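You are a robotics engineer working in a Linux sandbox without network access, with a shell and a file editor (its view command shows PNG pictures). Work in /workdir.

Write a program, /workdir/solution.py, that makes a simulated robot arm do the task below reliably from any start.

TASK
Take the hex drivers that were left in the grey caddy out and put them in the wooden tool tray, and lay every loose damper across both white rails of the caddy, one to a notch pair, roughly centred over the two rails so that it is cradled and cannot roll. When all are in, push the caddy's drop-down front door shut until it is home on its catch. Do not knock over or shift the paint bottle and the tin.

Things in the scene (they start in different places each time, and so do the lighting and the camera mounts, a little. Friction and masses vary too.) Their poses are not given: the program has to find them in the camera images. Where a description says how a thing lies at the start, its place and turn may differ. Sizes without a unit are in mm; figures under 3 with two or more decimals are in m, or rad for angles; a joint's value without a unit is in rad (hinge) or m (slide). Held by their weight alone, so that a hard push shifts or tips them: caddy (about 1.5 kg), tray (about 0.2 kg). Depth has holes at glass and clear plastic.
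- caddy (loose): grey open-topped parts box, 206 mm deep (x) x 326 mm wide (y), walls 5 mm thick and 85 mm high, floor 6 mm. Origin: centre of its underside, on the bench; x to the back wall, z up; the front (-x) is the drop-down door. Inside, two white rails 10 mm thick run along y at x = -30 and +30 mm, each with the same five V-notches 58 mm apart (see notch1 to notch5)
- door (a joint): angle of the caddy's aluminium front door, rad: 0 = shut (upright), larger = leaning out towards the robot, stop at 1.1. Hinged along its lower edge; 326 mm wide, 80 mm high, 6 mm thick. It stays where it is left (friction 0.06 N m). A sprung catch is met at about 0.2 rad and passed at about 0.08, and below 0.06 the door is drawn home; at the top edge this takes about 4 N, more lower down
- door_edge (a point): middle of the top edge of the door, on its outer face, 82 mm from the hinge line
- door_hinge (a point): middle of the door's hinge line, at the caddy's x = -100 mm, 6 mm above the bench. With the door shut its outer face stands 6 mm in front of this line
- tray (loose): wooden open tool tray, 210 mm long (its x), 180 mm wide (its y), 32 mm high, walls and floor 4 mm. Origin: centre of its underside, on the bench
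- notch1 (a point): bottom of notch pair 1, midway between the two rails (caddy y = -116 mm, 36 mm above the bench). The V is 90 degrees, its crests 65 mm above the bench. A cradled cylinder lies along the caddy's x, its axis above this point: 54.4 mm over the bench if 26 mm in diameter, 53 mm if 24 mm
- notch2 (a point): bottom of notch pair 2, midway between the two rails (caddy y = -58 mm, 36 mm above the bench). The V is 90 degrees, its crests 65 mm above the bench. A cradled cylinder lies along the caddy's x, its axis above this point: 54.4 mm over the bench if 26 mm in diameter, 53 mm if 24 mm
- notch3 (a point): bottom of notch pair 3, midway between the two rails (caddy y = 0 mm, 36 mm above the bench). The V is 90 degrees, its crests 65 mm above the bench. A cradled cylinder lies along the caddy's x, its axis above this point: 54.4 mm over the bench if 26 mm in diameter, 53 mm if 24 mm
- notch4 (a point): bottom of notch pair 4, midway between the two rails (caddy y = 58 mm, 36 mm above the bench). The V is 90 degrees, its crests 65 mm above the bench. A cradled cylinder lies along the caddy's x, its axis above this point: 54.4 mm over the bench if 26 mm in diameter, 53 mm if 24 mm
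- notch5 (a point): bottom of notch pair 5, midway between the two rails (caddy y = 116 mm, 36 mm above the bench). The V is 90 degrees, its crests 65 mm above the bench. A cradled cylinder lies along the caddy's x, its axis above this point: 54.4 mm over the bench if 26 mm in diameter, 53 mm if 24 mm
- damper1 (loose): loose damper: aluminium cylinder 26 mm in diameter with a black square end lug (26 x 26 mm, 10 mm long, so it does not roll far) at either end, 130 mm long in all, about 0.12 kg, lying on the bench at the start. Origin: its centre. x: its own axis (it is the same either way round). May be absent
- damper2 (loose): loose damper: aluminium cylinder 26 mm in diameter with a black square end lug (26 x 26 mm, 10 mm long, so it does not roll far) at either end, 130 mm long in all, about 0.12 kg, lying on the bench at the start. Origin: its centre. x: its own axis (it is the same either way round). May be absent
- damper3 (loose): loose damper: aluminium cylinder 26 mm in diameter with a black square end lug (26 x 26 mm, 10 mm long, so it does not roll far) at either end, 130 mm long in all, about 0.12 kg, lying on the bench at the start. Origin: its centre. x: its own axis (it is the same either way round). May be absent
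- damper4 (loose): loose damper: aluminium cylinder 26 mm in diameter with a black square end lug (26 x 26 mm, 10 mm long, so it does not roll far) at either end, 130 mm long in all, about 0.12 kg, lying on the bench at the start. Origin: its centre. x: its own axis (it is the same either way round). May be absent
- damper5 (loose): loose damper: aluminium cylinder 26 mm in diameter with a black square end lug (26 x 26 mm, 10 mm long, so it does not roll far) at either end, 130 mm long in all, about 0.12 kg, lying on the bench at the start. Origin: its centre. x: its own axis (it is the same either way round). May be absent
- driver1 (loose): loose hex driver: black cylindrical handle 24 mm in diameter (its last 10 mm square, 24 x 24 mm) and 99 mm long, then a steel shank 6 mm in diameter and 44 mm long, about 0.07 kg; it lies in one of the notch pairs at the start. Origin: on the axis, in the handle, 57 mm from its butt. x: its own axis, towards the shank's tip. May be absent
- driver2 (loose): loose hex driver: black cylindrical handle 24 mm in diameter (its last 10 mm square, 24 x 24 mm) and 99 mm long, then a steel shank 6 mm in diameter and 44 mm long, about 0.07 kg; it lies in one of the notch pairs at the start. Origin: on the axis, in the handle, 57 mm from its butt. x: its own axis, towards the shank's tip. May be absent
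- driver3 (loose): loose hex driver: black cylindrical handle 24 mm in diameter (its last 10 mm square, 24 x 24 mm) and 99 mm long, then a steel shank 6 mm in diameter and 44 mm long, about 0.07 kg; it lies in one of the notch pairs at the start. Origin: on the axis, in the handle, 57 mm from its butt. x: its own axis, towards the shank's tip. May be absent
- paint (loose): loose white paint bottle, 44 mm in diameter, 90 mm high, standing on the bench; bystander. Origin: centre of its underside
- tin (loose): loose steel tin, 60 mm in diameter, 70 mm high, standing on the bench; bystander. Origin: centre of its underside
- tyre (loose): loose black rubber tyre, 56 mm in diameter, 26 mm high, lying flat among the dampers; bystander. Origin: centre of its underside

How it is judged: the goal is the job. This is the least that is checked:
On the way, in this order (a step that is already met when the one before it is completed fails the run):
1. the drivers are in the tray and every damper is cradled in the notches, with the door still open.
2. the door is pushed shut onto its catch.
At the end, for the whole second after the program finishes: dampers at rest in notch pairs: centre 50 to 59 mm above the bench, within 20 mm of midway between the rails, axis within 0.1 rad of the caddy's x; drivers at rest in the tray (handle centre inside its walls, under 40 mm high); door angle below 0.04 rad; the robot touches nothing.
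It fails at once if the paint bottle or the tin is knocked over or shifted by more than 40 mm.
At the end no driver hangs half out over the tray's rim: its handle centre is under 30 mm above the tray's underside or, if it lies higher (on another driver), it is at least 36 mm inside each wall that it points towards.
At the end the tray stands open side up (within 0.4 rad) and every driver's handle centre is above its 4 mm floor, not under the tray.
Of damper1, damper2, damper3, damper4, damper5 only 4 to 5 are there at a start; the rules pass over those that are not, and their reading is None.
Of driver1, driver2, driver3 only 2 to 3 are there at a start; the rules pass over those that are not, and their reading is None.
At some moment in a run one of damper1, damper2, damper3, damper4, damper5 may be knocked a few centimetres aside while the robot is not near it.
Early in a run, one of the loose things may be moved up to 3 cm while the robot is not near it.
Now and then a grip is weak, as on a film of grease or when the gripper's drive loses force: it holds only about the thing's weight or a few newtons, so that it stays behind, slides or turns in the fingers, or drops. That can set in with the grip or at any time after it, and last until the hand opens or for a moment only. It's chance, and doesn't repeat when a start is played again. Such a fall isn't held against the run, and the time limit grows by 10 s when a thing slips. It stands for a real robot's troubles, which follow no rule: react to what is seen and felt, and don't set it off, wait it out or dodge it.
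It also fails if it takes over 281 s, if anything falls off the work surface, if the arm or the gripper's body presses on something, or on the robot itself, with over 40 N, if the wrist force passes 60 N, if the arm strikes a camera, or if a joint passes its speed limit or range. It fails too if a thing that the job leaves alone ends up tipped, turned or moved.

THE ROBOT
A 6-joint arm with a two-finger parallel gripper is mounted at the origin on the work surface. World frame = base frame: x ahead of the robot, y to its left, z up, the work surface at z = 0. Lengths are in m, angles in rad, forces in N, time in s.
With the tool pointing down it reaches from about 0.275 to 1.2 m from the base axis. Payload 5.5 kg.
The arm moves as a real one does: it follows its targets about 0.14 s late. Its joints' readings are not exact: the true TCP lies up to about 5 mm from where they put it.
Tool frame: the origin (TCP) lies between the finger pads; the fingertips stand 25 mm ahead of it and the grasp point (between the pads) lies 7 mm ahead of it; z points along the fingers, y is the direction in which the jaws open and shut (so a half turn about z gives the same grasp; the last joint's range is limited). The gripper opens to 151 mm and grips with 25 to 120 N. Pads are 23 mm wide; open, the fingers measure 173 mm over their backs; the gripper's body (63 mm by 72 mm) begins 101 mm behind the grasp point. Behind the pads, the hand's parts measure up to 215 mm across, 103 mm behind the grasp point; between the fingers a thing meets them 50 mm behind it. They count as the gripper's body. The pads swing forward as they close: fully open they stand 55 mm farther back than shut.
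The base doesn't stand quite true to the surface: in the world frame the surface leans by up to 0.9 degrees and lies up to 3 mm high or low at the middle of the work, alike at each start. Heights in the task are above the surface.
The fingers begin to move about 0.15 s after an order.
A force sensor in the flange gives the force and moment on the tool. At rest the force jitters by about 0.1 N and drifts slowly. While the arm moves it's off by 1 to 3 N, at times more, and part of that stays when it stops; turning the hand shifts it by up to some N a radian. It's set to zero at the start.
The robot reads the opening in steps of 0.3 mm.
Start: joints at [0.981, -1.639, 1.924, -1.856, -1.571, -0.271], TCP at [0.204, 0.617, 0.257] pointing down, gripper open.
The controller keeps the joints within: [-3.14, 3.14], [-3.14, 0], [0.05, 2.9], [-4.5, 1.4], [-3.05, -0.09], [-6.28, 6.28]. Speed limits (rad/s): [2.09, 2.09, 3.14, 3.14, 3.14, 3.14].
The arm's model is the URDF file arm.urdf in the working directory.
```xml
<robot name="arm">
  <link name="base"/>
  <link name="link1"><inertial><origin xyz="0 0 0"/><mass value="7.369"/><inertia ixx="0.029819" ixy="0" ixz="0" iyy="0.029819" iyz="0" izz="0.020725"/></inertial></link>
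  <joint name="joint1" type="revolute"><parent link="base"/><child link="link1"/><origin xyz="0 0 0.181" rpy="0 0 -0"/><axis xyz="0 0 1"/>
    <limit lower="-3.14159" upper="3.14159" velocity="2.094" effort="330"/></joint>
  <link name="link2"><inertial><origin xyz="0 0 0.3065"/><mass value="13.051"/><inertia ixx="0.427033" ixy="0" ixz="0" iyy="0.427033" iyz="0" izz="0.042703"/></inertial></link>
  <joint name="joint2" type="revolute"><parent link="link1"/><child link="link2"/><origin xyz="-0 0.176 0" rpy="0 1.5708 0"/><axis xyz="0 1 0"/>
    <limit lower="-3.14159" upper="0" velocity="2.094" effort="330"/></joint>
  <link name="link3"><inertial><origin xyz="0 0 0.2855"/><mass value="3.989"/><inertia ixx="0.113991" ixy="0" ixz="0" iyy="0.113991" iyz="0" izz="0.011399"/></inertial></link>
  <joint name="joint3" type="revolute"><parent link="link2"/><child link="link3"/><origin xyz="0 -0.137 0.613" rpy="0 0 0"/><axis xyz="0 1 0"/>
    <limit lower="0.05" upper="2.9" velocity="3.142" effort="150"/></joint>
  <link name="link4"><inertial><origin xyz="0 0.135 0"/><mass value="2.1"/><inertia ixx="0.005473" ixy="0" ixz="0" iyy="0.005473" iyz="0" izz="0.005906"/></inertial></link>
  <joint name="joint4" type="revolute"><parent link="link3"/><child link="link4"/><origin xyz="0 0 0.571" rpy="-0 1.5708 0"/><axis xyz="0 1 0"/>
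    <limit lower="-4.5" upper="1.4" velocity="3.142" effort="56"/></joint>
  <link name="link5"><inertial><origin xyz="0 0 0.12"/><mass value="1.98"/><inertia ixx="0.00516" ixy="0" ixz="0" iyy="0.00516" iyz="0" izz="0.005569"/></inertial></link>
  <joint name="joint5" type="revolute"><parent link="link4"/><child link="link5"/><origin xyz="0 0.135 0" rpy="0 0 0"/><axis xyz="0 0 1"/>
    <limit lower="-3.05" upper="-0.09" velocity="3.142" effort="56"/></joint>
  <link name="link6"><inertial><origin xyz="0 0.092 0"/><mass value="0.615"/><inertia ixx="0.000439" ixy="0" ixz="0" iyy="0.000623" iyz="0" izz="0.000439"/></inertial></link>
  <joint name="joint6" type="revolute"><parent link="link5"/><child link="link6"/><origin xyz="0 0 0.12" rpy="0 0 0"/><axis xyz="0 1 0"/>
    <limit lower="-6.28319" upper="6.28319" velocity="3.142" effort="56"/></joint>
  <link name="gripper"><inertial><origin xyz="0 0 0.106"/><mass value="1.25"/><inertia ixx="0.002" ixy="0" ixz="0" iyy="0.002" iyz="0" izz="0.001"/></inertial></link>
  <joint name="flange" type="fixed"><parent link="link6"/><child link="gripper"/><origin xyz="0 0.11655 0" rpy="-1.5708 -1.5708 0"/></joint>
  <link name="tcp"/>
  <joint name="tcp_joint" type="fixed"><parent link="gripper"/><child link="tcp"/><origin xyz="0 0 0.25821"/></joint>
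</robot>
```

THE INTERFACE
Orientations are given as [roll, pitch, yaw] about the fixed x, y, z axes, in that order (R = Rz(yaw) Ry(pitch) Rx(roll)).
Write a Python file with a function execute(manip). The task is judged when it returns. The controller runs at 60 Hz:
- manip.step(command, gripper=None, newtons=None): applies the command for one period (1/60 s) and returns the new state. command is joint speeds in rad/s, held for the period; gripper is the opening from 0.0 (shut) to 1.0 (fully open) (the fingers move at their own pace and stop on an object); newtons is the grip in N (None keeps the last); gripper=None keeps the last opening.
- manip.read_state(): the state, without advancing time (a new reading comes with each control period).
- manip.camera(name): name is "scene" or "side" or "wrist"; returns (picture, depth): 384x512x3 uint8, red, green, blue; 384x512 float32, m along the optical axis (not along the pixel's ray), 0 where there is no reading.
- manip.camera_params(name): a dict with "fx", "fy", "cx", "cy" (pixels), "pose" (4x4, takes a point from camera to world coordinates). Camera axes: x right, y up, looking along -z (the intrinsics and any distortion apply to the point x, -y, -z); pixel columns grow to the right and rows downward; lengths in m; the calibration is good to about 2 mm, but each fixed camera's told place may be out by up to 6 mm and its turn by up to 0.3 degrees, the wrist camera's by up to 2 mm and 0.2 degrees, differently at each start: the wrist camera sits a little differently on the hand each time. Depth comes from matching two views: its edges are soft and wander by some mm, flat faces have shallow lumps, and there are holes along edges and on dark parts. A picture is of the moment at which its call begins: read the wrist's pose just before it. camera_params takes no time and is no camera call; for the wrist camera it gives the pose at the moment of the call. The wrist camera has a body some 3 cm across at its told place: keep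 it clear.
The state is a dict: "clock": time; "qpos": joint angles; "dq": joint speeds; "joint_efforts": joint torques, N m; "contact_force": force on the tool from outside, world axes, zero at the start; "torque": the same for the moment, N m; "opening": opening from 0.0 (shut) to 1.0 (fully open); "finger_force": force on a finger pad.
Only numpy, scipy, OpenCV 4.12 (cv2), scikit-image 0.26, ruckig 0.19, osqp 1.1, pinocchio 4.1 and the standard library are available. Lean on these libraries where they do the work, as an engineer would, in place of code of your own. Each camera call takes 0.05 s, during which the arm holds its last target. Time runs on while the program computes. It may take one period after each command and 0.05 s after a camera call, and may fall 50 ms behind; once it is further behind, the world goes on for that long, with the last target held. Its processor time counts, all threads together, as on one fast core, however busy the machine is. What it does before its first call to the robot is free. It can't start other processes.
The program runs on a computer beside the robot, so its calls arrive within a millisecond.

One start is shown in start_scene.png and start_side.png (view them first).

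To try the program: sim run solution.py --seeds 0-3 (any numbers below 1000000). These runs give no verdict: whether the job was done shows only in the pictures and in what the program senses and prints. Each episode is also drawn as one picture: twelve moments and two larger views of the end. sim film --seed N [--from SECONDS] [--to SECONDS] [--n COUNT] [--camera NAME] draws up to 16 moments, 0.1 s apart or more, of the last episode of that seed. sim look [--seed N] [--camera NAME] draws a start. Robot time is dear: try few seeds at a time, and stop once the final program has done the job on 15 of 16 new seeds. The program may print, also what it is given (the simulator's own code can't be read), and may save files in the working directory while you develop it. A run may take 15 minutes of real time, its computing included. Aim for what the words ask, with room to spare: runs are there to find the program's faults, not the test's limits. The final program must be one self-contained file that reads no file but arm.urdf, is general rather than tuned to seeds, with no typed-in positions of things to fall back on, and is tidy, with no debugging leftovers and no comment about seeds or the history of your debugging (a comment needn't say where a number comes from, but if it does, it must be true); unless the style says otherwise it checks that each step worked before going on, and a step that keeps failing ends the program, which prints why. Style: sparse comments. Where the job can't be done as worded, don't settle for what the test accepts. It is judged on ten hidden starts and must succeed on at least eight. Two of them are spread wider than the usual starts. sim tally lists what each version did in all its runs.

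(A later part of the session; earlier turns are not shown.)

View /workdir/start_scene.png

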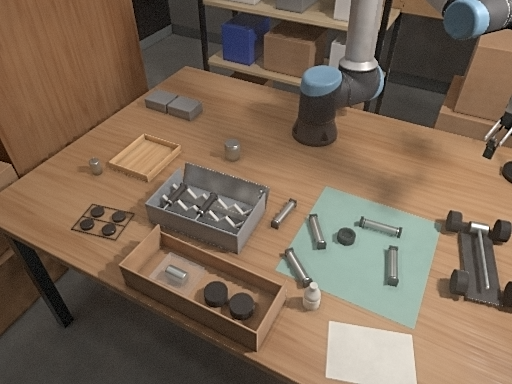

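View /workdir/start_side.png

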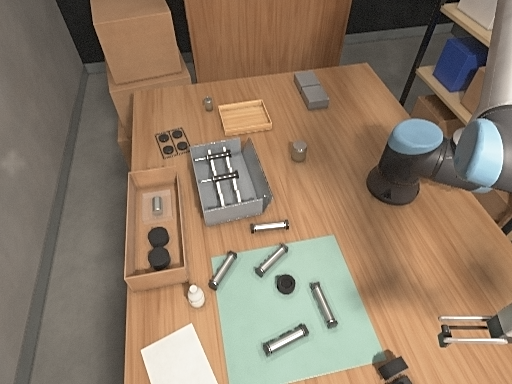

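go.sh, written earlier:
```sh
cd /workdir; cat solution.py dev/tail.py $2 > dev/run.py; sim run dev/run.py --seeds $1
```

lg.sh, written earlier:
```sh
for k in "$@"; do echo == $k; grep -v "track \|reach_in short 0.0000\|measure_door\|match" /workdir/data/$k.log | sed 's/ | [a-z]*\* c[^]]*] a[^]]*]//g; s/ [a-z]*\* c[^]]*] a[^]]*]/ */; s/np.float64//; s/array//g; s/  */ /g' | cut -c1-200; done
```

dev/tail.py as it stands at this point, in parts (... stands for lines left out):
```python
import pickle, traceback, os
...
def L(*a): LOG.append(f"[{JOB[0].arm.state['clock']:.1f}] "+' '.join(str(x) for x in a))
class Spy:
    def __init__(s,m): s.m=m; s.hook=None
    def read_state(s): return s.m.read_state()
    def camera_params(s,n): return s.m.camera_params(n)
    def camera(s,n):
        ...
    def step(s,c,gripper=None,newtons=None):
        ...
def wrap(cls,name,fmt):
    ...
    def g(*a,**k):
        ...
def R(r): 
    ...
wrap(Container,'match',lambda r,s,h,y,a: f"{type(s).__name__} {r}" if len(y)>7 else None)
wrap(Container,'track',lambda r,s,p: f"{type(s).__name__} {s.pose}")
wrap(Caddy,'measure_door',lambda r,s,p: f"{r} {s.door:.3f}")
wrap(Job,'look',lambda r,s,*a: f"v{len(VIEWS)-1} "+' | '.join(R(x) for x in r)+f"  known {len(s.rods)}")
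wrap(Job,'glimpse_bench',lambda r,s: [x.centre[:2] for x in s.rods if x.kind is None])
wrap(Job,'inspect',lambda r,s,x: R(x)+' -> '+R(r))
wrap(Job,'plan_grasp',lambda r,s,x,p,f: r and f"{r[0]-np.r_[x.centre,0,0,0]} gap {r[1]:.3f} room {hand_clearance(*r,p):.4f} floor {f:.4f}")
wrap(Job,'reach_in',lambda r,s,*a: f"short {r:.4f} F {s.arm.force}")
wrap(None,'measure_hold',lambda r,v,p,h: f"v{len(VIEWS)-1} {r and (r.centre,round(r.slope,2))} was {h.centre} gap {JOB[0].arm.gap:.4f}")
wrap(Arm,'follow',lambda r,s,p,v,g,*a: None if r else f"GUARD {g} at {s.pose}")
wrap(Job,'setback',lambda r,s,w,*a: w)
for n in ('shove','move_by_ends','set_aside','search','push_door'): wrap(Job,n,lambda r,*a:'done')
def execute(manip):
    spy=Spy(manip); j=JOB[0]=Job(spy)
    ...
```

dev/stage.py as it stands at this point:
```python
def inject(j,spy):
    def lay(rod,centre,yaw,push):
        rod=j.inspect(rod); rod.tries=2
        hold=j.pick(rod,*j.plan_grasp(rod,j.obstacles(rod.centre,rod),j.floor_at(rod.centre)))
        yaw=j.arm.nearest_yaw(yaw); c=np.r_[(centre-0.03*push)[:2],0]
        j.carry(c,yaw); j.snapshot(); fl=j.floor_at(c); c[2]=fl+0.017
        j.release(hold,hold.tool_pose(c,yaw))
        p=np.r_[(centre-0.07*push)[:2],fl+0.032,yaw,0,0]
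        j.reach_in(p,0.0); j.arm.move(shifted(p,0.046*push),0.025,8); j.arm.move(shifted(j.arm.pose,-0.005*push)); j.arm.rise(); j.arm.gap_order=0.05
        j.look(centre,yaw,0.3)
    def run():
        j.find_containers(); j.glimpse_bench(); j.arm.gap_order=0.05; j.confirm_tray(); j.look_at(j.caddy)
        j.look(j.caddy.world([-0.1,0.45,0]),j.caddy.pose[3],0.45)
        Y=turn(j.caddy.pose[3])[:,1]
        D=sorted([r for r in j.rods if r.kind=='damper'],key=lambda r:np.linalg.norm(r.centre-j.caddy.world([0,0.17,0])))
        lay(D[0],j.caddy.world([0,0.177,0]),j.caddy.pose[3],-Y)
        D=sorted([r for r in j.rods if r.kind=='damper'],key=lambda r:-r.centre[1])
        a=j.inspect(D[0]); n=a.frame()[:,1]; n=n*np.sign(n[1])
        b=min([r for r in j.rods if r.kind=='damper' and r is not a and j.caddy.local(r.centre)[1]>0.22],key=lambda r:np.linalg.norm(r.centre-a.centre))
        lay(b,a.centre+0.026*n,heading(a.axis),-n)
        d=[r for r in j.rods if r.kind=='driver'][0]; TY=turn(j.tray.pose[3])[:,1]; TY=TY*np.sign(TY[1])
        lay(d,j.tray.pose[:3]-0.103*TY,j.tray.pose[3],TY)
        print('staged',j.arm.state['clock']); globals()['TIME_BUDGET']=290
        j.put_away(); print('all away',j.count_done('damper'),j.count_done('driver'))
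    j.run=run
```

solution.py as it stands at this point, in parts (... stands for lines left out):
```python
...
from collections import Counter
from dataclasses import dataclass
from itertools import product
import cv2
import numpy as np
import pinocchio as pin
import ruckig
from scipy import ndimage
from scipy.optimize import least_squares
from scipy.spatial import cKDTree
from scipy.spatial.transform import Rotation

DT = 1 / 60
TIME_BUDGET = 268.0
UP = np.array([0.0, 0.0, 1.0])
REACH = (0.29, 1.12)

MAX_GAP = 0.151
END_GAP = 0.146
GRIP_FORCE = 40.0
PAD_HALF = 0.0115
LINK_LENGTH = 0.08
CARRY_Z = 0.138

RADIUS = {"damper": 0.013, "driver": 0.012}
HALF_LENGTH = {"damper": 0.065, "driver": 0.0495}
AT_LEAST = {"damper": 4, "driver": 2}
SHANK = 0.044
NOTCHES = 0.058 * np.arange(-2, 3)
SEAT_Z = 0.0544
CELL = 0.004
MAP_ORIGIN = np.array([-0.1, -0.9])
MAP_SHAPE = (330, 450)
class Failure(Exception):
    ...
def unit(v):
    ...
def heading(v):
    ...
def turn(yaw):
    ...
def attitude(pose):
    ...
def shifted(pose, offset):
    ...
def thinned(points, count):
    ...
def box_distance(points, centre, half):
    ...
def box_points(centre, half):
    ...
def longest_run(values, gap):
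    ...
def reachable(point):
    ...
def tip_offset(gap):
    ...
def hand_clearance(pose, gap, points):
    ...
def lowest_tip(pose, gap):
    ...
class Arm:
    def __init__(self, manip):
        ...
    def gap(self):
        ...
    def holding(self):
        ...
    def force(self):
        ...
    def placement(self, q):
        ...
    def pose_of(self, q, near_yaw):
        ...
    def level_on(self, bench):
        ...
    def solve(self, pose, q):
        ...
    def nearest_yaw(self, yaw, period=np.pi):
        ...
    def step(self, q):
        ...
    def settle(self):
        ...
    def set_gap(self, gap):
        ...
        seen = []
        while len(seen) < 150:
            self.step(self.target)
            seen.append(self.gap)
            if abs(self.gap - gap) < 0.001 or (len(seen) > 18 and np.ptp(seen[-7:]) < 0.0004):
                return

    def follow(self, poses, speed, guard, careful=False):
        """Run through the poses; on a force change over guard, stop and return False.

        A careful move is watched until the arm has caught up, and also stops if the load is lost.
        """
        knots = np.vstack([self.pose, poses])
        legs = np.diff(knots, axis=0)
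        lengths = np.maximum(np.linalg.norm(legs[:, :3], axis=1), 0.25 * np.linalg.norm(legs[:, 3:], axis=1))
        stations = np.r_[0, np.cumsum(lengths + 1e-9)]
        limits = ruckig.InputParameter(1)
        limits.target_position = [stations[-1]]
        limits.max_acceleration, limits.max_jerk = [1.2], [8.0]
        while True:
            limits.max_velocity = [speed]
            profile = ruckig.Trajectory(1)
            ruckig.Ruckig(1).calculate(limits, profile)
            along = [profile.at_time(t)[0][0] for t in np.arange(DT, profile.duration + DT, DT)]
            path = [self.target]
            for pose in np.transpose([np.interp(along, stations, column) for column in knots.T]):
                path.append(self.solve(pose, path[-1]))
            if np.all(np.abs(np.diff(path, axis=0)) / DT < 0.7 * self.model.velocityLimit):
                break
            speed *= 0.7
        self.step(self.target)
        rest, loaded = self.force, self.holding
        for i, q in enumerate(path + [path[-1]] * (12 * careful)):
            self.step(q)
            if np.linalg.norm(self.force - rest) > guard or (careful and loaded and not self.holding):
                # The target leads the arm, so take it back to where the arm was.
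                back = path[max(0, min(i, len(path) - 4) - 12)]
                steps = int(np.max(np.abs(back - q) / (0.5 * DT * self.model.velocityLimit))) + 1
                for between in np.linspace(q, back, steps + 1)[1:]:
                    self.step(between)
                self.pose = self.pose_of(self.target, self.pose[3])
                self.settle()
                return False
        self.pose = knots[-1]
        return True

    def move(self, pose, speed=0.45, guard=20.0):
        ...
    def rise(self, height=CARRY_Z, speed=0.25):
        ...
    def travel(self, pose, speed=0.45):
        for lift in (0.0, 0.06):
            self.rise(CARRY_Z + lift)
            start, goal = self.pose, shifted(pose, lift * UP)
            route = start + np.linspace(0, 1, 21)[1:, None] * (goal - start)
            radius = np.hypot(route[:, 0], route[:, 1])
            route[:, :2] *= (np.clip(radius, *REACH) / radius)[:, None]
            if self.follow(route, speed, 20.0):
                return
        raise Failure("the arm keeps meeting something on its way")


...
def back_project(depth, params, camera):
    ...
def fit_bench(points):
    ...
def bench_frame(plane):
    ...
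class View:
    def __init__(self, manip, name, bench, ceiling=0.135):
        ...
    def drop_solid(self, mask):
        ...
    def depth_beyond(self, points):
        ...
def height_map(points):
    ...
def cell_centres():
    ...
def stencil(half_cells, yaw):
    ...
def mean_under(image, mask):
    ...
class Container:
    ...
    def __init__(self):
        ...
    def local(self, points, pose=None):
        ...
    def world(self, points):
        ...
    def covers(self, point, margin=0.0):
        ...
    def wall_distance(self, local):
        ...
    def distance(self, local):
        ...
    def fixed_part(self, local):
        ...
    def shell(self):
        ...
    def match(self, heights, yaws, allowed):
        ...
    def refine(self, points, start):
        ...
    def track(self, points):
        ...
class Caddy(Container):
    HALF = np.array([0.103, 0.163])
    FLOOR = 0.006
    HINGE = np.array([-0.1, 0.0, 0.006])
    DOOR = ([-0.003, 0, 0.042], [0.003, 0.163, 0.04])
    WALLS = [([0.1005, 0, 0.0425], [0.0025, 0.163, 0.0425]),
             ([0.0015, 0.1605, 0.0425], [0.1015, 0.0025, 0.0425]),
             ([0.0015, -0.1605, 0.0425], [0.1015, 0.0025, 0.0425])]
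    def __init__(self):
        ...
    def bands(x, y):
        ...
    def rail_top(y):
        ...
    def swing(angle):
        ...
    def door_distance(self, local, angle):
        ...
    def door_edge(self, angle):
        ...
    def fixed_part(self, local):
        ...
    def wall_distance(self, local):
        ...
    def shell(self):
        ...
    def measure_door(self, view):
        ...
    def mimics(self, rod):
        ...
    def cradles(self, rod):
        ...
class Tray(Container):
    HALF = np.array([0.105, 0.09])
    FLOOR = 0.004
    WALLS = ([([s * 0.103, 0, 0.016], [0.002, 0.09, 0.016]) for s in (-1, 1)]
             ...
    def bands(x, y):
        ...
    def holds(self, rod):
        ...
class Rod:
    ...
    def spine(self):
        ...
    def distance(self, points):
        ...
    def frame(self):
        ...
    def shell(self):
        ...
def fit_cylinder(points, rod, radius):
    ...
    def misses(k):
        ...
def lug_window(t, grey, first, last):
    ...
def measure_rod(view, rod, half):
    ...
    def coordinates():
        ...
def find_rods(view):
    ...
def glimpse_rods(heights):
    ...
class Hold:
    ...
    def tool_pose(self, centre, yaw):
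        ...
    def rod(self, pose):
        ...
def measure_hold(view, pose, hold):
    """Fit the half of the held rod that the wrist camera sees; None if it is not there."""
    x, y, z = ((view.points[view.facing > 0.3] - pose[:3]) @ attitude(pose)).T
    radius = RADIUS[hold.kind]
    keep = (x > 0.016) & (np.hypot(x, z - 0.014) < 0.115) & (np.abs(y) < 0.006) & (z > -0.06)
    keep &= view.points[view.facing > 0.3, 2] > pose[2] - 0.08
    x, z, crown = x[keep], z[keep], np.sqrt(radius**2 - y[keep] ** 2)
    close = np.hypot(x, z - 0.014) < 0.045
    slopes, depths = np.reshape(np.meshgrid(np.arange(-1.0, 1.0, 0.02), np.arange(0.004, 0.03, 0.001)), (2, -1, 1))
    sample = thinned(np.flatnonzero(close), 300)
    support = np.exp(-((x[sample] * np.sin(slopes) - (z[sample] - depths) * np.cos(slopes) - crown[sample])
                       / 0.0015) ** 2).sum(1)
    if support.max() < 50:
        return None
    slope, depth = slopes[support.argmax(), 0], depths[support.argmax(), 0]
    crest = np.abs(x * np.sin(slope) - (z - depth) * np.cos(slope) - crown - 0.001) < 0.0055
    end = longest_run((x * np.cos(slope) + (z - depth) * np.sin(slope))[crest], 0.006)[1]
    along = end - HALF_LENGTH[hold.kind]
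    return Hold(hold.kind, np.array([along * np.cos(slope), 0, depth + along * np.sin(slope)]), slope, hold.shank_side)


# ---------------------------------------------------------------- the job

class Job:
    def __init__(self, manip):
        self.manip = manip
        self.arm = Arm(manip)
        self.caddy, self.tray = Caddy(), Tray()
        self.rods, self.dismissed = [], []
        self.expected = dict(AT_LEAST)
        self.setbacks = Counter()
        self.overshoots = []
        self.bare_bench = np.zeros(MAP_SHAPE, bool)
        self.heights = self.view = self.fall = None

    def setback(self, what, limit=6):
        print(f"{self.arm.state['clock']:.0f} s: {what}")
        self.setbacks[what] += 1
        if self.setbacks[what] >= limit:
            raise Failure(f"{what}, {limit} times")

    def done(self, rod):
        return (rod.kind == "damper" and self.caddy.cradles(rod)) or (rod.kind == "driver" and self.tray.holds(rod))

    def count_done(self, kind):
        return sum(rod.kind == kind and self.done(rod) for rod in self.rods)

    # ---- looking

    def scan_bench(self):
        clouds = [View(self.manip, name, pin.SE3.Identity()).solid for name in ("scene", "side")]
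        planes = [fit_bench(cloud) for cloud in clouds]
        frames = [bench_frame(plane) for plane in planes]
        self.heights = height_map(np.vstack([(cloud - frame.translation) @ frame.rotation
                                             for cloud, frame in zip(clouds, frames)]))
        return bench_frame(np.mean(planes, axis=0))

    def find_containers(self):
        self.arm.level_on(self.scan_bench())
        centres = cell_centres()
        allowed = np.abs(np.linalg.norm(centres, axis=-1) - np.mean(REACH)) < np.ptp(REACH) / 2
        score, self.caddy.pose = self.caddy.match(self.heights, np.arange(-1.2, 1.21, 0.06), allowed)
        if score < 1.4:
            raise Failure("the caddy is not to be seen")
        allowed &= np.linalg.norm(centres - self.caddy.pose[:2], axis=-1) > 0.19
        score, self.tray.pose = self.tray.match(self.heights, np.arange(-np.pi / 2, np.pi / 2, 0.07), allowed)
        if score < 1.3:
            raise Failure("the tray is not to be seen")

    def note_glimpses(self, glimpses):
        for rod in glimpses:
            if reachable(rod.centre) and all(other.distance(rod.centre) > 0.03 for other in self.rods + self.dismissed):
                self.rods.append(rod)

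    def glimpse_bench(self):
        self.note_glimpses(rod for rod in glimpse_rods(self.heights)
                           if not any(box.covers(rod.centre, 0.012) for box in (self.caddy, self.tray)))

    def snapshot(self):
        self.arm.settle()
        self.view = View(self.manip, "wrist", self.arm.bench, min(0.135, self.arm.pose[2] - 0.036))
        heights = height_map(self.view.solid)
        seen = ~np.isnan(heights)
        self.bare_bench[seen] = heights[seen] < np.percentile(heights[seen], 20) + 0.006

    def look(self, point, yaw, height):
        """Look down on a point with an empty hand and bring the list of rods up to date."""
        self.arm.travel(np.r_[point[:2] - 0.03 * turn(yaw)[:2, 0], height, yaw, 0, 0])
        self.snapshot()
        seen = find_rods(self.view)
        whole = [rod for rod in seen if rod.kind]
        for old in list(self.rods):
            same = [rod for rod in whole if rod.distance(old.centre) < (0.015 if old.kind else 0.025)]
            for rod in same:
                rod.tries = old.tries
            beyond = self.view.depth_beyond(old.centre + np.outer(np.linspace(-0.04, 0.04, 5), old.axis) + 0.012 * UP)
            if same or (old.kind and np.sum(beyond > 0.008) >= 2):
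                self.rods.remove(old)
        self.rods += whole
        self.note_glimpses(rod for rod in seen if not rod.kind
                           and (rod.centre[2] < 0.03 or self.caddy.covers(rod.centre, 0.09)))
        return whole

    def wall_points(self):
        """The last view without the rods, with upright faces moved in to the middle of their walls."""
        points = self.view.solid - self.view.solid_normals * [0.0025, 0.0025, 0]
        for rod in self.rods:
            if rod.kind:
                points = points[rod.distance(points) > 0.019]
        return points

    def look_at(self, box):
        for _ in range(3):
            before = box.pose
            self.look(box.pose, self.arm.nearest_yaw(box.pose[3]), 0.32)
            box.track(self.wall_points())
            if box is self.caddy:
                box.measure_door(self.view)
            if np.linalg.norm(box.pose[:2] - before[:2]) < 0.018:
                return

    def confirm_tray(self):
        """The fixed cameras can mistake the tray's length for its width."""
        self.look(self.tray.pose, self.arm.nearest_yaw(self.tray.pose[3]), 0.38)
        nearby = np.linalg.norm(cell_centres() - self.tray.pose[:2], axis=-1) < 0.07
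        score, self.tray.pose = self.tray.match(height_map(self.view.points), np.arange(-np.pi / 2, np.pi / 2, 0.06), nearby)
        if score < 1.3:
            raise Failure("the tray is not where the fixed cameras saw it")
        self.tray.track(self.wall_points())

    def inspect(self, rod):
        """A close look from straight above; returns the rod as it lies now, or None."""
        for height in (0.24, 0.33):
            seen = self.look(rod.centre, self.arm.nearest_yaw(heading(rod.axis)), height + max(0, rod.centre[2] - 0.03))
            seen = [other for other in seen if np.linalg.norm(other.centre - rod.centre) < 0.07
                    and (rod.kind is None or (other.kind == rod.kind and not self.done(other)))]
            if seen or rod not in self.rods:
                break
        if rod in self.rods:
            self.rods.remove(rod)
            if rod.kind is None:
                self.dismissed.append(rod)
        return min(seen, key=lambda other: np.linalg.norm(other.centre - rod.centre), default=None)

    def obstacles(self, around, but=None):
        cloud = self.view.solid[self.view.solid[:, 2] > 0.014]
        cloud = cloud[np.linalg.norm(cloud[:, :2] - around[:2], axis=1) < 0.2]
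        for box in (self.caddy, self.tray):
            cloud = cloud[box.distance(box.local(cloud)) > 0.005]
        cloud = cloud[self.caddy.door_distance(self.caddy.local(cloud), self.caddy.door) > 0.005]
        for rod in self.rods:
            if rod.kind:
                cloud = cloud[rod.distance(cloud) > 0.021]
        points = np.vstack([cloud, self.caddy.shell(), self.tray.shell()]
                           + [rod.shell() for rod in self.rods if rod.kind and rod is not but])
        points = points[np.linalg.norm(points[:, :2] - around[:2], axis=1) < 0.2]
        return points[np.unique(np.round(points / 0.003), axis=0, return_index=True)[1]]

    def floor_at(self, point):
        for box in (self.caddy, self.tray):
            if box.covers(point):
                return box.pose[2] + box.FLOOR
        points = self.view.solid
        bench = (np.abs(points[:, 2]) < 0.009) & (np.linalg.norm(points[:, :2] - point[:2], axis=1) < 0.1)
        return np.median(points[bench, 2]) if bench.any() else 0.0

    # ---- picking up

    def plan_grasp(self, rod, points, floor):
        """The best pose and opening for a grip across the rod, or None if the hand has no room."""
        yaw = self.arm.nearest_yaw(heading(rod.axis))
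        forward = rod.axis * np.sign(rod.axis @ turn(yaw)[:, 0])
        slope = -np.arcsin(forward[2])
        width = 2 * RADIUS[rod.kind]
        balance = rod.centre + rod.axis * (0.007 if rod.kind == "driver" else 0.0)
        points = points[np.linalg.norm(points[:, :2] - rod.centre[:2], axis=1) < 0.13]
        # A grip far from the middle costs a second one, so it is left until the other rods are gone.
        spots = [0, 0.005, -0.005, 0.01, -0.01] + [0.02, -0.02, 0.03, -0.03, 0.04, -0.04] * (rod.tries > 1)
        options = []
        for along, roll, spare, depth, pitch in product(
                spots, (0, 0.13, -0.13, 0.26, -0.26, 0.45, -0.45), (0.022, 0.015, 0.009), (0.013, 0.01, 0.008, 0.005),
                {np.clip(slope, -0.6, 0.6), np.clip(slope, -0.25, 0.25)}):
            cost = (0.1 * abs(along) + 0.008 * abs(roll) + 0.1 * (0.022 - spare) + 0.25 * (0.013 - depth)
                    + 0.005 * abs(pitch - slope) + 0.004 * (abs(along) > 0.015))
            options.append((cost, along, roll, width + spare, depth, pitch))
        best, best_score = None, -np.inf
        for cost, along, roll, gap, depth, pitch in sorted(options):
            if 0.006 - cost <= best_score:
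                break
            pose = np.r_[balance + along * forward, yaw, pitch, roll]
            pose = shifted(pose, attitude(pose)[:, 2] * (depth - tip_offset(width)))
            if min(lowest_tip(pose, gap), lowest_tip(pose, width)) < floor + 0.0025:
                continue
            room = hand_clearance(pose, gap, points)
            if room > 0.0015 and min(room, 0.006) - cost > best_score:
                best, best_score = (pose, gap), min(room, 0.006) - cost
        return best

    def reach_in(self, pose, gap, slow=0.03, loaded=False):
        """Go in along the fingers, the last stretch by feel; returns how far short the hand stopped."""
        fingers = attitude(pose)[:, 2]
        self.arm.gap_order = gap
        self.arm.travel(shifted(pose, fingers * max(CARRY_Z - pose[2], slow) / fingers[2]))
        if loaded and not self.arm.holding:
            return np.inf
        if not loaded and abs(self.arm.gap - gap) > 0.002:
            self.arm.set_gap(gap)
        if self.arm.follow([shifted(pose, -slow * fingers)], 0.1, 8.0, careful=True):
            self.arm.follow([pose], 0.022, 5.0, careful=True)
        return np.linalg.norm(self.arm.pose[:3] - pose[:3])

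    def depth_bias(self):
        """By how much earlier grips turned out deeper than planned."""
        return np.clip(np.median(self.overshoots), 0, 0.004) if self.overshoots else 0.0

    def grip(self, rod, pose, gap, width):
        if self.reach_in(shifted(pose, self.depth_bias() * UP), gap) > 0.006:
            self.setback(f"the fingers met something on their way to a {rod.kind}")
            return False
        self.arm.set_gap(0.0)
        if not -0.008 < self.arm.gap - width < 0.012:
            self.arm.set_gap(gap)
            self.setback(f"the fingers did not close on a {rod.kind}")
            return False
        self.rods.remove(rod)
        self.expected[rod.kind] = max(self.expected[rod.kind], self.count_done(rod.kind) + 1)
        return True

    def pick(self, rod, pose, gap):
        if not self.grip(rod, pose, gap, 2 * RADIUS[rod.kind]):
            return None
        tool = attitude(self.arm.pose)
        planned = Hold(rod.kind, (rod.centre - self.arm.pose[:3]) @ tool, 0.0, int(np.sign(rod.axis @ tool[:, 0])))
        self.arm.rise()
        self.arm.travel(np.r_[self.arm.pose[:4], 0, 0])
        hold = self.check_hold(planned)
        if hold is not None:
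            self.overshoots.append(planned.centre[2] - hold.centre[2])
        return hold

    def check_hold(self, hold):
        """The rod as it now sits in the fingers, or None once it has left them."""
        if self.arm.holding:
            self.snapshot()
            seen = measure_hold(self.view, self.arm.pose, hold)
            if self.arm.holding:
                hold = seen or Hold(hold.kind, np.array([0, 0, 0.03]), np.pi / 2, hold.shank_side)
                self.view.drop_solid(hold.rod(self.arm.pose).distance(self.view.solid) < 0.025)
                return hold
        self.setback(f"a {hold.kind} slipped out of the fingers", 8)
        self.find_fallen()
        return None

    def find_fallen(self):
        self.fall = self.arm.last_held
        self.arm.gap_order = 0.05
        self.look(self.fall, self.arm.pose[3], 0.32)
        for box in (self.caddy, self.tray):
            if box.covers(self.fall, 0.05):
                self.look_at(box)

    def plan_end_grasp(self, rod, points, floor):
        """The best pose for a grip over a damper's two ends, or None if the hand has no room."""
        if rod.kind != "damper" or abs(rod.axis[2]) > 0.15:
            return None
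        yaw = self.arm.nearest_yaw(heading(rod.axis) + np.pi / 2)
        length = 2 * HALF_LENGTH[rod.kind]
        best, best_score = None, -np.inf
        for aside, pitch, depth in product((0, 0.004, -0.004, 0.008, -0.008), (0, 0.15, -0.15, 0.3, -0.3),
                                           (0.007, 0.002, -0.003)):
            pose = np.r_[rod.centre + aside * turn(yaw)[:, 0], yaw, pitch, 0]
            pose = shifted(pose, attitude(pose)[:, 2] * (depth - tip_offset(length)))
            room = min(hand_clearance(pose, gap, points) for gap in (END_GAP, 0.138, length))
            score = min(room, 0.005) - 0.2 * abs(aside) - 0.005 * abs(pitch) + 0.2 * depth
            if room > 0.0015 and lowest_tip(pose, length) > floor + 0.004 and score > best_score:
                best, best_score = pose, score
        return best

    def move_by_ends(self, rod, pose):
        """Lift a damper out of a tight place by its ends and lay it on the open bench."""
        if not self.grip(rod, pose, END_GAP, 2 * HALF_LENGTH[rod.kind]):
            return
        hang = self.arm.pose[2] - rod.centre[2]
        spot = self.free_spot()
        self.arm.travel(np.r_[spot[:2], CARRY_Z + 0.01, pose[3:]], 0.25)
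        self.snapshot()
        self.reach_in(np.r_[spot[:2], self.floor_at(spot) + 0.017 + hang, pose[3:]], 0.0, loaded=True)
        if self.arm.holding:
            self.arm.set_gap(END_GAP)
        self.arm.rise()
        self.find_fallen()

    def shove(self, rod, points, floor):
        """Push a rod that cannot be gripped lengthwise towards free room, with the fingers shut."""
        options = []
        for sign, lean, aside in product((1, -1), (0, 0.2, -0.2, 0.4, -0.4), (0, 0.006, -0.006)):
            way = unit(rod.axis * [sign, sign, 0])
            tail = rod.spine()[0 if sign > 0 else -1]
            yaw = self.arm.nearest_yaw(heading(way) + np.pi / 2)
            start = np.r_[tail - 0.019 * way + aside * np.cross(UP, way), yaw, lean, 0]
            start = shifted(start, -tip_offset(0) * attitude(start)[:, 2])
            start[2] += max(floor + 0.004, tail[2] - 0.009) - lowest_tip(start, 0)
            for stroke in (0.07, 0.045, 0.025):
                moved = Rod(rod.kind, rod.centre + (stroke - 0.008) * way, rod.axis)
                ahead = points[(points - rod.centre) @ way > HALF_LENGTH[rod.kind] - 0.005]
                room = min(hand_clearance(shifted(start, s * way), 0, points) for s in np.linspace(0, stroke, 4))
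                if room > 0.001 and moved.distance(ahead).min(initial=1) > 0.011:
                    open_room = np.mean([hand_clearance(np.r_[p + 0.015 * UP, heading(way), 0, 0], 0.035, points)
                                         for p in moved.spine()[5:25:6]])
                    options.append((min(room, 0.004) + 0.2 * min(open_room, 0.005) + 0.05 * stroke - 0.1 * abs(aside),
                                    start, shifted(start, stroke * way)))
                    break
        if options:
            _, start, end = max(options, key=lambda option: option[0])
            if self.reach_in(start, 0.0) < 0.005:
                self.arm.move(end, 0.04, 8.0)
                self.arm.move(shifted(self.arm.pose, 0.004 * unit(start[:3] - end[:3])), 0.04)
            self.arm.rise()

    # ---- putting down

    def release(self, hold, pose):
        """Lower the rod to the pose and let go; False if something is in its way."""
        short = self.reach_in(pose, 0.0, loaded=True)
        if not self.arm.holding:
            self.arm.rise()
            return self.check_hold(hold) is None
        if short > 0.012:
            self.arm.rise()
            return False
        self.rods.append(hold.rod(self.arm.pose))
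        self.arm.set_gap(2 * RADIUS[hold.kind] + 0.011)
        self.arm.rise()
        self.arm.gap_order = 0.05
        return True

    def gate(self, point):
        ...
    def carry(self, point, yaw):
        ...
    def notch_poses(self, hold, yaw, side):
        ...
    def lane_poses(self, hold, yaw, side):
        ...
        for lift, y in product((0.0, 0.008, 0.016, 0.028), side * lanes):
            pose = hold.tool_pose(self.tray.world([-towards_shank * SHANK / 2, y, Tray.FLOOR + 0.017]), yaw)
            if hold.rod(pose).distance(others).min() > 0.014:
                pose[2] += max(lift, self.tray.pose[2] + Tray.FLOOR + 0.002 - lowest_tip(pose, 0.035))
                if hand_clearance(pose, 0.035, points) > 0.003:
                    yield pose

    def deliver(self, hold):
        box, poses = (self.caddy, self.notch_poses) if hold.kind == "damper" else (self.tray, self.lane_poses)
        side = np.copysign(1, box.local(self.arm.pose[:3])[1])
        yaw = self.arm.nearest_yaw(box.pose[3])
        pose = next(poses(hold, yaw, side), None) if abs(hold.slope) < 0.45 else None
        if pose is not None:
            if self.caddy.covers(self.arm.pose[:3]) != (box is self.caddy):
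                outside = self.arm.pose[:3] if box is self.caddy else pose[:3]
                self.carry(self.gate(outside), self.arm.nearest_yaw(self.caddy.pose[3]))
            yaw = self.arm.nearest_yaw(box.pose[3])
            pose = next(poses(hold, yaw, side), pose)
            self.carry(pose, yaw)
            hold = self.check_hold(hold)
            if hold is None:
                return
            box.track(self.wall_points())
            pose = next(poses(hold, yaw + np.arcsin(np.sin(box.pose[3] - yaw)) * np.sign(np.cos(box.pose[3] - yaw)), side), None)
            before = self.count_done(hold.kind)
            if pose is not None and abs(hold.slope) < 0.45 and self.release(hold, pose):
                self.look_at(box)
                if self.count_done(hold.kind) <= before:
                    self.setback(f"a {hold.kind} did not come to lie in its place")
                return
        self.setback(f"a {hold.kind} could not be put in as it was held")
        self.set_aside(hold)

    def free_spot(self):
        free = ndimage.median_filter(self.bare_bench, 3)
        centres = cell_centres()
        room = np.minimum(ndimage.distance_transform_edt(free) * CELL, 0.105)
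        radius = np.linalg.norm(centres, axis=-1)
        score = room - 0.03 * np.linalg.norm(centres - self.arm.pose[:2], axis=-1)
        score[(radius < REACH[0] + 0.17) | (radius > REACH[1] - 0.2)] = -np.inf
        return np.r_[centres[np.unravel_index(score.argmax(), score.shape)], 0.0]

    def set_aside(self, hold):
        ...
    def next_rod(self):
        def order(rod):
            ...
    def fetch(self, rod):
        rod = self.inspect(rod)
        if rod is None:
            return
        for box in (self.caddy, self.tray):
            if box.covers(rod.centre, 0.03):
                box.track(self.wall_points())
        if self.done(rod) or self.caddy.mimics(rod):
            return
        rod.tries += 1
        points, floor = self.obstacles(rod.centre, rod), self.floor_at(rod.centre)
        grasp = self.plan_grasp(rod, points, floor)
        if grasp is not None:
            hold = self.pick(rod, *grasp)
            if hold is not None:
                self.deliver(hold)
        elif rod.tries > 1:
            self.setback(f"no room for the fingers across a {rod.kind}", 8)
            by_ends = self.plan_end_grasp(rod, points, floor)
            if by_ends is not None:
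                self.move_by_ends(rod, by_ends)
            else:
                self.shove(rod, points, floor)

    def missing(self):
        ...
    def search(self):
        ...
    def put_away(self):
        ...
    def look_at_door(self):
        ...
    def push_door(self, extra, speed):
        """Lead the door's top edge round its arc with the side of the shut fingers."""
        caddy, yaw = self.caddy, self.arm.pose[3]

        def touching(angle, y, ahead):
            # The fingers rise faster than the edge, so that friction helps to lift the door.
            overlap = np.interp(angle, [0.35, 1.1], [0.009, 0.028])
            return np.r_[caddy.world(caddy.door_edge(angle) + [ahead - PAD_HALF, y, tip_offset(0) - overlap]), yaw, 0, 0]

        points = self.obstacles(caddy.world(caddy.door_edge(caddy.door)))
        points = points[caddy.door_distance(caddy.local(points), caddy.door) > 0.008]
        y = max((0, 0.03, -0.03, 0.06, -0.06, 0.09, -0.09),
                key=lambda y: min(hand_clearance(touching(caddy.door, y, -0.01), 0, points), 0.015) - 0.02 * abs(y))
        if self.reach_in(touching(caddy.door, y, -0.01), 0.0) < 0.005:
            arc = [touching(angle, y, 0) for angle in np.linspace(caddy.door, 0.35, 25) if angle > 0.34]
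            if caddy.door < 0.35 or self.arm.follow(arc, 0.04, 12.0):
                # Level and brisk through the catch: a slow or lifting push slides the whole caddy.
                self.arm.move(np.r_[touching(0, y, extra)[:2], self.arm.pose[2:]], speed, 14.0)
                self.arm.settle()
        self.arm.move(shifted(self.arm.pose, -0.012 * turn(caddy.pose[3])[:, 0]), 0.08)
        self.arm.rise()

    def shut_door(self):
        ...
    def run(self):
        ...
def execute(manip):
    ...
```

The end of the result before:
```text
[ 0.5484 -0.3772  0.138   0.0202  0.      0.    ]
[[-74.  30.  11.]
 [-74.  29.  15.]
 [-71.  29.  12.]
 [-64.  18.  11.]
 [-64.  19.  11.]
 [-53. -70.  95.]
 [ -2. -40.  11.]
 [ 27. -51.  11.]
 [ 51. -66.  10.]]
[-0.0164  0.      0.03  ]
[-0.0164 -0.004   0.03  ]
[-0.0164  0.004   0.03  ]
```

```bash
cd /workdir; python - <<'E'
exec(open('dev/ed.py').read())
a=s.index("    def obstacles("); b=s.index("    def floor_at(")
s=s[:a]+'''    def obstacles(self, around, but=None):
        """Points of the caddy, the tray, the rods and whatever else the last view shows."""
        cloud = self.view.solid[self.view.solid[:, 2] > self.floor_at(around) + 0.011]
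        cloud = cloud[np.linalg.norm(cloud[:, :2] - around[:2], axis=1) < 0.24]
        for box in (self.caddy, self.tray):
            cloud = cloud[box.distance(box.local(cloud)) > 0.005]
        cloud = cloud[self.caddy.door_distance(self.caddy.local(cloud), self.caddy.door) > 0.005]
        for rod in self.rods:
            if rod.kind:
                cloud = cloud[rod.distance(cloud) > 0.021]
        cloud = cloud[cKDTree(cloud).query_ball_point(cloud, 0.005, return_length=True) >= 10]
        points = np.vstack([cloud, self.caddy.shell(), self.tray.shell()]
                           + [rod.shell() for rod in self.rods if rod.kind and rod is not but])
        points = points[np.linalg.norm(points[:, :2] - around[:2], axis=1) < 0.24]
        return points[np.unique(np.round(points / 0.003), axis=0, return_index=True)[1]]

'''+s[b:]
a=s.index("    def shove("); b=s.index("    # ---- putting down")
s=s[:a]+'''    def shove(self, rod):
        """Push a rod that cannot be gripped lengthwise towards free room, with the fingers shut."""
        rod = self.inspect(rod, heights=(0.4,))
        if rod is None:
            return
        points, floor = self.obstacles(rod.centre, rod), self.floor_at(rod.centre)
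        best, best_score = None, -np.inf
        for sign, lean, aside in product((1, -1), (0, 0.2, -0.2, 0.4, -0.4), (0, 0.006, -0.006)):
            way = unit(rod.axis * [sign, sign, 0])
            tail = rod.spine()[0 if sign > 0 else -1]
            start = np.r_[tail - 0.02 * way + aside * np.cross(UP, way),
                          self.arm.nearest_yaw(heading(way) + np.pi / 2), lean, 0]
            start = shifted(start, -tip_offset(0) * attitude(start)[:, 2])
            start[2] += max(floor + 0.004 + self.depth_bias(), tail[2] - 0.009) - lowest_tip(start, 0)
            ahead = points[(points - rod.centre) @ way > HALF_LENGTH[rod.kind] - 0.005]
            room = hand_clearance(start, 0, points)
            for stroke in np.arange(0.024, 0.125, 0.014):
                moved = Rod(rod.kind, rod.centre + (stroke - 0.009) * way, rod.axis)
                room = min(room, hand_clearance(shifted(start, stroke * way), 0, points))
                if room < 0.001 or moved.distance(ahead).min(initial=1) < 0.011:
                    break
                freed = hand_clearance(np.r_[moved.centre + 0.015 * UP, heading(way), 0, 0], 0.04, points) > 0.005
                score = min(room, 0.004) + 0.05 * (0.15 if freed else stroke) - 0.1 * abs(aside) - 0.002 * abs(lean)
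                if score > best_score:
                    best, best_score = (start, stroke * way), score
                if freed:
                    break
        if best is None:
            return
        start, push = best
        if self.reach_in(start, 0.0) < 0.005:
            self.arm.move(shifted(start, push), 0.04, 7.0)
            rod.centre = rod.centre + self.arm.pose[:3] - start[:3]
            self.arm.move(shifted(self.arm.pose, -0.004 * unit(push)), 0.04)
        self.arm.rise()

'''+s[b:]
rep("self.shove(rod, points, floor)","self.shove(rod)")
rep("def inspect(self, rod):","def inspect(self, rod, heights=(0.24, 0.33)):")
rep("for height in (0.24, 0.33):","for height in heights:")
rep('''        self.arm.travel(np.r_[point[:2] - 0.03''','''        self.arm.rise()
        self.arm.gap_order = LOOK_GAP
        self.arm.travel(np.r_[point[:2] - 0.03''')
s=s.replace("        self.arm.gap_order = 0.05\n","")
rep("END_GAP = 0.146","END_GAP = 0.146\nLOOK_GAP = 0.05")
rep('''        A careful move is watched until the arm has caught up, and also stops if the load is lost.''','''        A careful move is watched until the arm has caught up, and also stops if the grip changes.''')
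rep('''        rest, loaded = self.force, self.holding
''','''        rest, gap, loaded = self.force, self.gap, self.holding
''')
rep('''            if np.linalg.norm(self.force - rest) > guard or (careful and loaded and not self.holding):
''','''            pressed = np.linalg.norm(self.force - rest) > guard and np.linalg.norm(self.force) > np.linalg.norm(rest)
            if pressed or (careful and loaded and abs(self.gap - gap) > 0.0012):
''')
rep('''        if self.arm.follow([shifted(pose, -slow * fingers)], 0.1, 8.0, careful=True):
            self.arm.follow([pose], 0.022, 5.0, careful=True)
''','''        above = shifted(pose, -slow * fingers)
        held = self.arm.gap
        arrived = self.arm.follow([above], 0.1, 8.0, careful=True)
        if arrived:
            self.arm.follow([pose], 0.022, 5.0, careful=True, let_go=True)
''')
E
grep -n "def reach_in" -A18 solution.py; grep -n "def follow" -A48 solution.py;  grep -n "def release" -A18 solution.py
```

```text
882:    def reach_in(self, pose, gap, slow=0.03, loaded=False):
883-        """Go in along the fingers, the last stretch by feel; returns how far short the hand stopped."""
884-        fingers = attitude(pose)[:, 2]
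885-        self.arm.gap_order = gap
886-        self.arm.travel(shifted(pose, fingers * max(CARRY_Z - pose[2], slow) / fingers[2]))
887-        if loaded and not self.arm.holding:
888-            return np.inf
889-        if not loaded and abs(self.arm.gap - gap) > 0.002:
890-            self.arm.set_gap(gap)
891-        above = shifted(pose, -slow * fingers)
892-        held = self.arm.gap
893-        arrived = self.arm.follow([above], 0.1, 8.0, careful=True)
894-        if arrived:
895-            self.arm.follow([pose], 0.022, 5.0, careful=True, let_go=True)
896-        return np.linalg.norm(self.arm.pose[:3] - pose[:3])
897-
898-    def depth_bias(self):
899-        """By how much earlier grips turned out deeper than planned."""
900-        return np.clip(np.median(self.overshoots), 0, 0.004) if self.overshoots else 0.0
194:    def follow(self, poses, speed, guard, careful=False):
195-        """Run through the poses; on a force change over guard, stop and return False.
196-
197-        A careful move is watched until the arm has caught up, and also stops if the grip changes.
198-        """
199-        knots = np.vstack([self.pose, poses])
200-        legs = np.diff(knots, axis=0)
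201-        lengths = np.maximum(np.linalg.norm(legs[:, :3], axis=1), 0.25 * np.linalg.norm(legs[:, 3:], axis=1))
202-        stations = np.r_[0, np.cumsum(lengths + 1e-9)]
203-        limits = ruckig.InputParameter(1)
204-        limits.target_position = [stations[-1]]
205-        limits.max_acceleration, limits.max_jerk = [1.2], [8.0]
206-        while True:
207-            limits.max_velocity = [speed]
208-            profile = ruckig.Trajectory(1)
209-            ruckig.Ruckig(1).calculate(limits, profile)
210-            along = [profile.at_time(t)[0][0] for t in np.arange(DT, profile.duration + DT, DT)]
211-            path = [self.target]
212-            for pose in np.transpose([np.interp(along, stations, column) for column in knots.T]):
213-                path.append(self.solve(pose, path[-1]))
214-            if np.all(np.abs(np.diff(path, axis=0)) / DT < 0.7 * self.model.velocityLimit):
215-                break
216-            speed *= 0.7
217-        self.step(self.target)
218-        rest, gap, loaded = self.force, self.gap, self.holding
219-        for i, q in enumerate(path + [path[-1]] * (12 * careful)):
220-            self.step(q)
221-            pressed = np.linalg.norm(self.force - rest) > guard and np.linalg.norm(self.force) > np.linalg.norm(rest)
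222-            if pressed or (careful and loaded and abs(self.gap - gap) > 0.0012):
223-                # The target leads the arm, so take it back to where the arm was.
224-                back = path[max(0, min(i, len(path) - 4) - 12)]
225-                steps = int(np.max(np.abs(back - q) / (0.5 * DT * self.model.velocityLimit))) + 1
226-                for between in np.linspace(q, back, steps + 1)[1:]:
227-                    self.step(between)
228-                self.pose = self.pose_of(self.target, self.pose[3])
229-                self.settle()
230-                return False
231-        self.pose = knots[-1]
232-        return True
233-
234-    def move(self, pose, speed=0.45, guard=20.0):
235-        return self.follow([pose], speed, guard)
236-
237-    def rise(self, height=CARRY_Z, speed=0.25):
238-        """Back out along the fingers to the given height."""
239-        if self.pose[2] < height - 1e-3:
240-            fingers = attitude(self.pose)[:, 2]
241-            self.move(shifted(self.pose, fingers * (height - self.pose[2]) / fingers[2]), speed, 30.0)
242-
1016:    def release(self, hold, pose):
1017-        """Lower the rod to the pose and let go; False if something is in its way."""
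1018-        short = self.reach_in(pose, 0.0, loaded=True)
1019-        if not self.arm.holding:
1020-            self.arm.rise()
1021-            return self.check_hold(hold) is None
1022-        if short > 0.012:
1023-            self.arm.rise()
1024-            return False
1025-        self.rods.append(hold.rod(self.arm.pose))
1026-        self.arm.set_gap(2 * RADIUS[hold.kind] + 0.011)
1027-        self.arm.rise()
1028-        return True
1029-
1030-    def gate(self, point):
1031-        """The place just outside the caddy's side wall nearest to a point, in line with the rails' middle."""
1032-        return self.caddy.world([0, np.copysign(0.215, self.caddy.local(point)[1]), 0])
1033-
1034-    def carry(self, point, yaw):
```

```bash
cd /workdir; python - <<'E'
exec(open('dev/ed.py').read())
rep('''    def follow(self, poses, speed, guard, careful=False):
        """Run through the poses; on a force change over guard, stop and return False.

        A careful move is watched until the arm has caught up, and also stops if the grip changes.
        """''','''    def follow(self, poses, speed, guard, stop=lambda: False):
        """Run through the poses; stop and return False on a force over guard, or if stop() says so."""''')
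rep('''        rest, gap, loaded = self.force, self.gap, self.holding
        for i, q in enumerate(path + [path[-1]] * (12 * careful)):
''','''        rest = self.force
        # Slow moves are those near contact: they stay guarded until the arm has caught up.
        for i, q in enumerate(path + [path[-1]] * (12 if speed <= 0.1 else 0)):
''')
rep("if pressed or (careful and loaded and abs(self.gap - gap) > 0.0012):","if pressed or stop():")
rep('''self.pose[3])
                self.settle()
                return False''','''self.pose[3])
                return False''')
rep('''                return
        raise Failure("the arm keeps meeting something on its way")
''','''                return
            self.settle()
        raise Failure("the arm keeps meeting something on its way")

    def line_up(self, pose):
        """Go to where the way in along the fingers begins; returns the start of its slow last stretch."""
        fingers = attitude(pose)[:, 2]
        self.travel(shifted(pose, fingers * max(CARRY_Z - pose[2], FEEL) / fingers[2]))
        return shifted(pose, -FEEL * fingers)

    def short_of(self, pose):
        return np.linalg.norm(self.pose[:3] - pose[:3])

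    def reach_in(self, pose, gap):
        """Take the empty hand to the pose; False, and out again, if something is in its way."""
        self.gap_order = gap
        near = self.line_up(pose)
        if abs(self.gap - gap) > 0.002:
            self.set_gap(gap)
        if self.move(near, 0.1, 8.0):
            self.move(pose, 0.022, 5.0)
        self.settle()
        if self.short_of(pose) > 0.007:
            self.rise()
            return False
        return True

    def put_down(self, pose, gap, leeway):
        """Lower the load to within leeway of the pose and open; False if it is blocked or lost before."""
        near = self.line_up(pose)
        released = False
        if self.holding and self.follow([near], 0.1, 8.0, lambda: not self.holding):
            held = self.gap

            def slipping():
                return abs(self.gap - held) > 0.0012

            self.follow([pose], 0.022, 5.0, slipping)
            # Fingers that shut just above a fallen rod would wedge it against the floor.
            released = slipping() or self.short_of(pose) < leeway
        if released:
            self.set_gap(gap)
        self.rise()
        return released
''')
rep("CARRY_Z = 0.138","CARRY_Z = 0.138\nFEEL = 0.03")
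a=s.index("    def reach_in(self, pose, gap, slow"); b=s.index("    def depth_bias(")
s=s[:a]+s[b:]
a=s.index("    def release("); b=s.index("    def gate(")
s=s[:a]+s[b:]
rep("if self.reach_in(shifted(pose, self.depth_bias() * UP), gap) > 0.006:","if not self.arm.reach_in(shifted(pose, self.depth_bias() * UP), gap):")
rep("if self.reach_in(start, 0.0) < 0.005:","if self.arm.reach_in(start, 0.0):")
rep("if self.reach_in(touching(caddy.door, y, -0.01), 0.0) < 0.005:","if self.arm.reach_in(touching(caddy.door, y, -0.01), 0.0):")
rep('''        self.reach_in(np.r_[spot[:2], self.floor_at(spot) + 0.017 + hang, pose[3:]], 0.0, loaded=True)
        if self.arm.holding:
            self.arm.set_gap(END_GAP)
        self.arm.rise()
''','''        self.arm.put_down(np.r_[spot[:2], self.floor_at(spot) + 0.017 + hang, pose[3:]], END_GAP, FEEL)
''')
rep('''        self.reach_in(pose, 0.0, loaded=True)
        self.arm.set_gap(0.045)
        self.arm.rise()
''','''        self.arm.put_down(pose, LOOK_GAP, FEEL)
''')
a=s.index("    def deliver("); b=s.index("    def free_spot(")
s=s[:a]+'''    def place_for(self, hold, box, side):
        poses = self.notch_poses if box is self.caddy else self.lane_poses
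        return next(poses(hold, self.arm.nearest_yaw(box.pose[3]), side), None) if abs(hold.slope) < 0.45 else None

    def deliver(self, hold):
        """Rods cross the caddy parallel to its notches and over the empty ones, the far places first."""
        box = self.caddy if hold.kind == "damper" else self.tray
        side = np.copysign(1, box.local(self.arm.pose[:3])[1])
        pose = self.place_for(hold, box, side)
        if pose is not None:
            if self.caddy.covers(self.arm.pose[:3]) != (box is self.caddy):
                outside = self.arm.pose[:3] if box is self.caddy else pose[:3]
                self.carry(self.gate(outside), self.arm.nearest_yaw(self.caddy.pose[3]))
            self.carry(pose, self.arm.nearest_yaw(pose[3]))
            hold = self.check_hold(hold)
            if hold is None:
                return
            box.track(self.wall_points())
            pose = self.place_for(hold, box, side)
        if pose is not None:
            before = self.count_done(hold.kind)
            if self.arm.put_down(pose, 2 * RADIUS[hold.kind] + 0.011, 0.012):
                self.fall = pose[:3]
                self.look_at(box)
                if self.count_done(hold.kind) <= before:
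                    self.setback(f"a {hold.kind} is not seen lying in its place")
                return
            hold = self.check_hold(hold)
            if hold is None:
                return
        self.setback(f"a {hold.kind} cannot be put in as it is held")
        self.set_aside(hold)

'''+s[b:]
rep('''    def snapshot(self):''','''    def snapshot(self):''')
E
python - <<'E'
s=open('/workdir/dev/tail.py').read()
s=s.replace("""wrap(Job,'reach_in',lambda r,s,*a: f"short {r:.4f} F {s.arm.force}")""","""wrap(Arm,'reach_in',lambda r,s,p,*a: None if s.short_of(p)<1e-4 else f"{r} short {s.short_of(p):.4f}")
wrap(Arm,'put_down',lambda r,s,p,*a: None if r else 'False')""")
open('/workdir/dev/tail.py','w').write(s)
s=open('/workdir/dev/stage.py').read()
s=s.replace("j.release(hold,hold.tool_pose(c,yaw))","j.arm.put_down(hold.tool_pose(c,yaw),0.037,0.03)").replace("j.reach_in","j.arm.reach_in")
s=s.replace("        yaw=j.arm.nearest_yaw(yaw);","        if hold is None: return lay(min([r for r in j.rods if r.kind==rod.kind],key=lambda r:np.linalg.norm(r.centre-rod.centre)),centre,yaw,push)\n        yaw=j.arm.nearest_yaw(yaw);")
open('/workdir/dev/stage.py','w').write(s)
E
wc -l solution.py; sh dev/go.sh 24 dev/stage.py; sh dev/lg.sh 8499 | grep -v measure_hold | tail -n +18
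```

```text
1253 solution.py
seed 24: ran (87.27 s, 3.38 s of it while the program computed)
  peaks (forces smoothed over 0.04 s; joint_speed as a share of its limit): {'wrist_N': 9.64, 'joint_speed': 0.62}
  printed:
    staged 78.35
    Traceback (most recent call last):
      File "/workdir/dev/run.py", line 1295, in execute
        try: j.run()
             ~~~~~^^
      File "/workdir/dev/run.py", line 1326, in run
        j.put_away(); print('all away',j.count_done('damper'),j.count_done('driver'))
        ~~~~~~~~~~^^
      File "/workdir/dev/run.py", line 1183, in put_away
        self.fetch(rod)
        ~~~~~~~~~~^^^^^
      File "/workdir/dev/run.py", line 1154, in fetch
        self.deliver(hold)
        ~~~~~~~~~~~~^^^^^^
      File "/workdir/dev/run.py", line 1080, in deliver
        pose = self.place_for(hold, box, side)
      File "/workdir/dev/run.py", line 1074, in place_for
        return next(poses(hold, self.arm.nearest_yaw(box.pose[3]), side), None) if abs(hold.slope) < 0.45 else None
               ~~~~^^^^^^^^^^^^^^^^^^^^^^^^^^^^^^^^^^^^^^^^^^^^^^^^^^^^^^^^^^^^
      File "/workdir/dev/run.py", line 1060, in lane_poses
        points = self.obstacles(self.tray.pose)
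      File "/workdir/dev/run.py", line 868, in obstacles
        cloud = self.view.solid[self.view.solid[:, 2] > self.floor_at(around) + 0.011]
                                                        ~~~~~~~~~~~~~^^^^^^^^
      File "/workdir/dev/run.py", line 884, in floor_at
        if box.covers(point):
           ~~~~~~~~~~^^^^^^^
      File "/workdir/dev/run.py", line 392, in covers
        return bool(np.all(np.abs(self.local(point)[:2]) < self.HALF + margin))
                                  ~~~~~~~~~~^^^^^^^
      File "/workdir/dev/run.py", line 386, in local
        return (points - pose[:3]) @ turn(pose[3])
                ~~~~~~~^~~~~~~~~~
    ValueError: operands could not be broadcast together with shapes (4,) (3,) 
    
    key 8499 maxF 26.7
seed 24 drawn, picture: /workdir/pics/film_13_24.png
1 run
[58.1] plan_grasp [0.0072 0.0001 0.011 0.0159 0.018 0. ] gap 0.033 room 0.0068 floor 0.0017
[78.3] look v17 known 10
[80.5] look v18 driver c[-6 54 53] a[ 1. 0.01 -0.01] known 5
[80.5] inspect driver c[-8 55 53] a[ 1. 0.01 -0.02] -> driver c[-6 54 53] a[ 1. 0.01 -0.01]
[80.5] plan_grasp [0.0071 0.0002 0.011 0.022 0.0109 0. ] gap 0.046 room 0.0124 floor 0.0018
```

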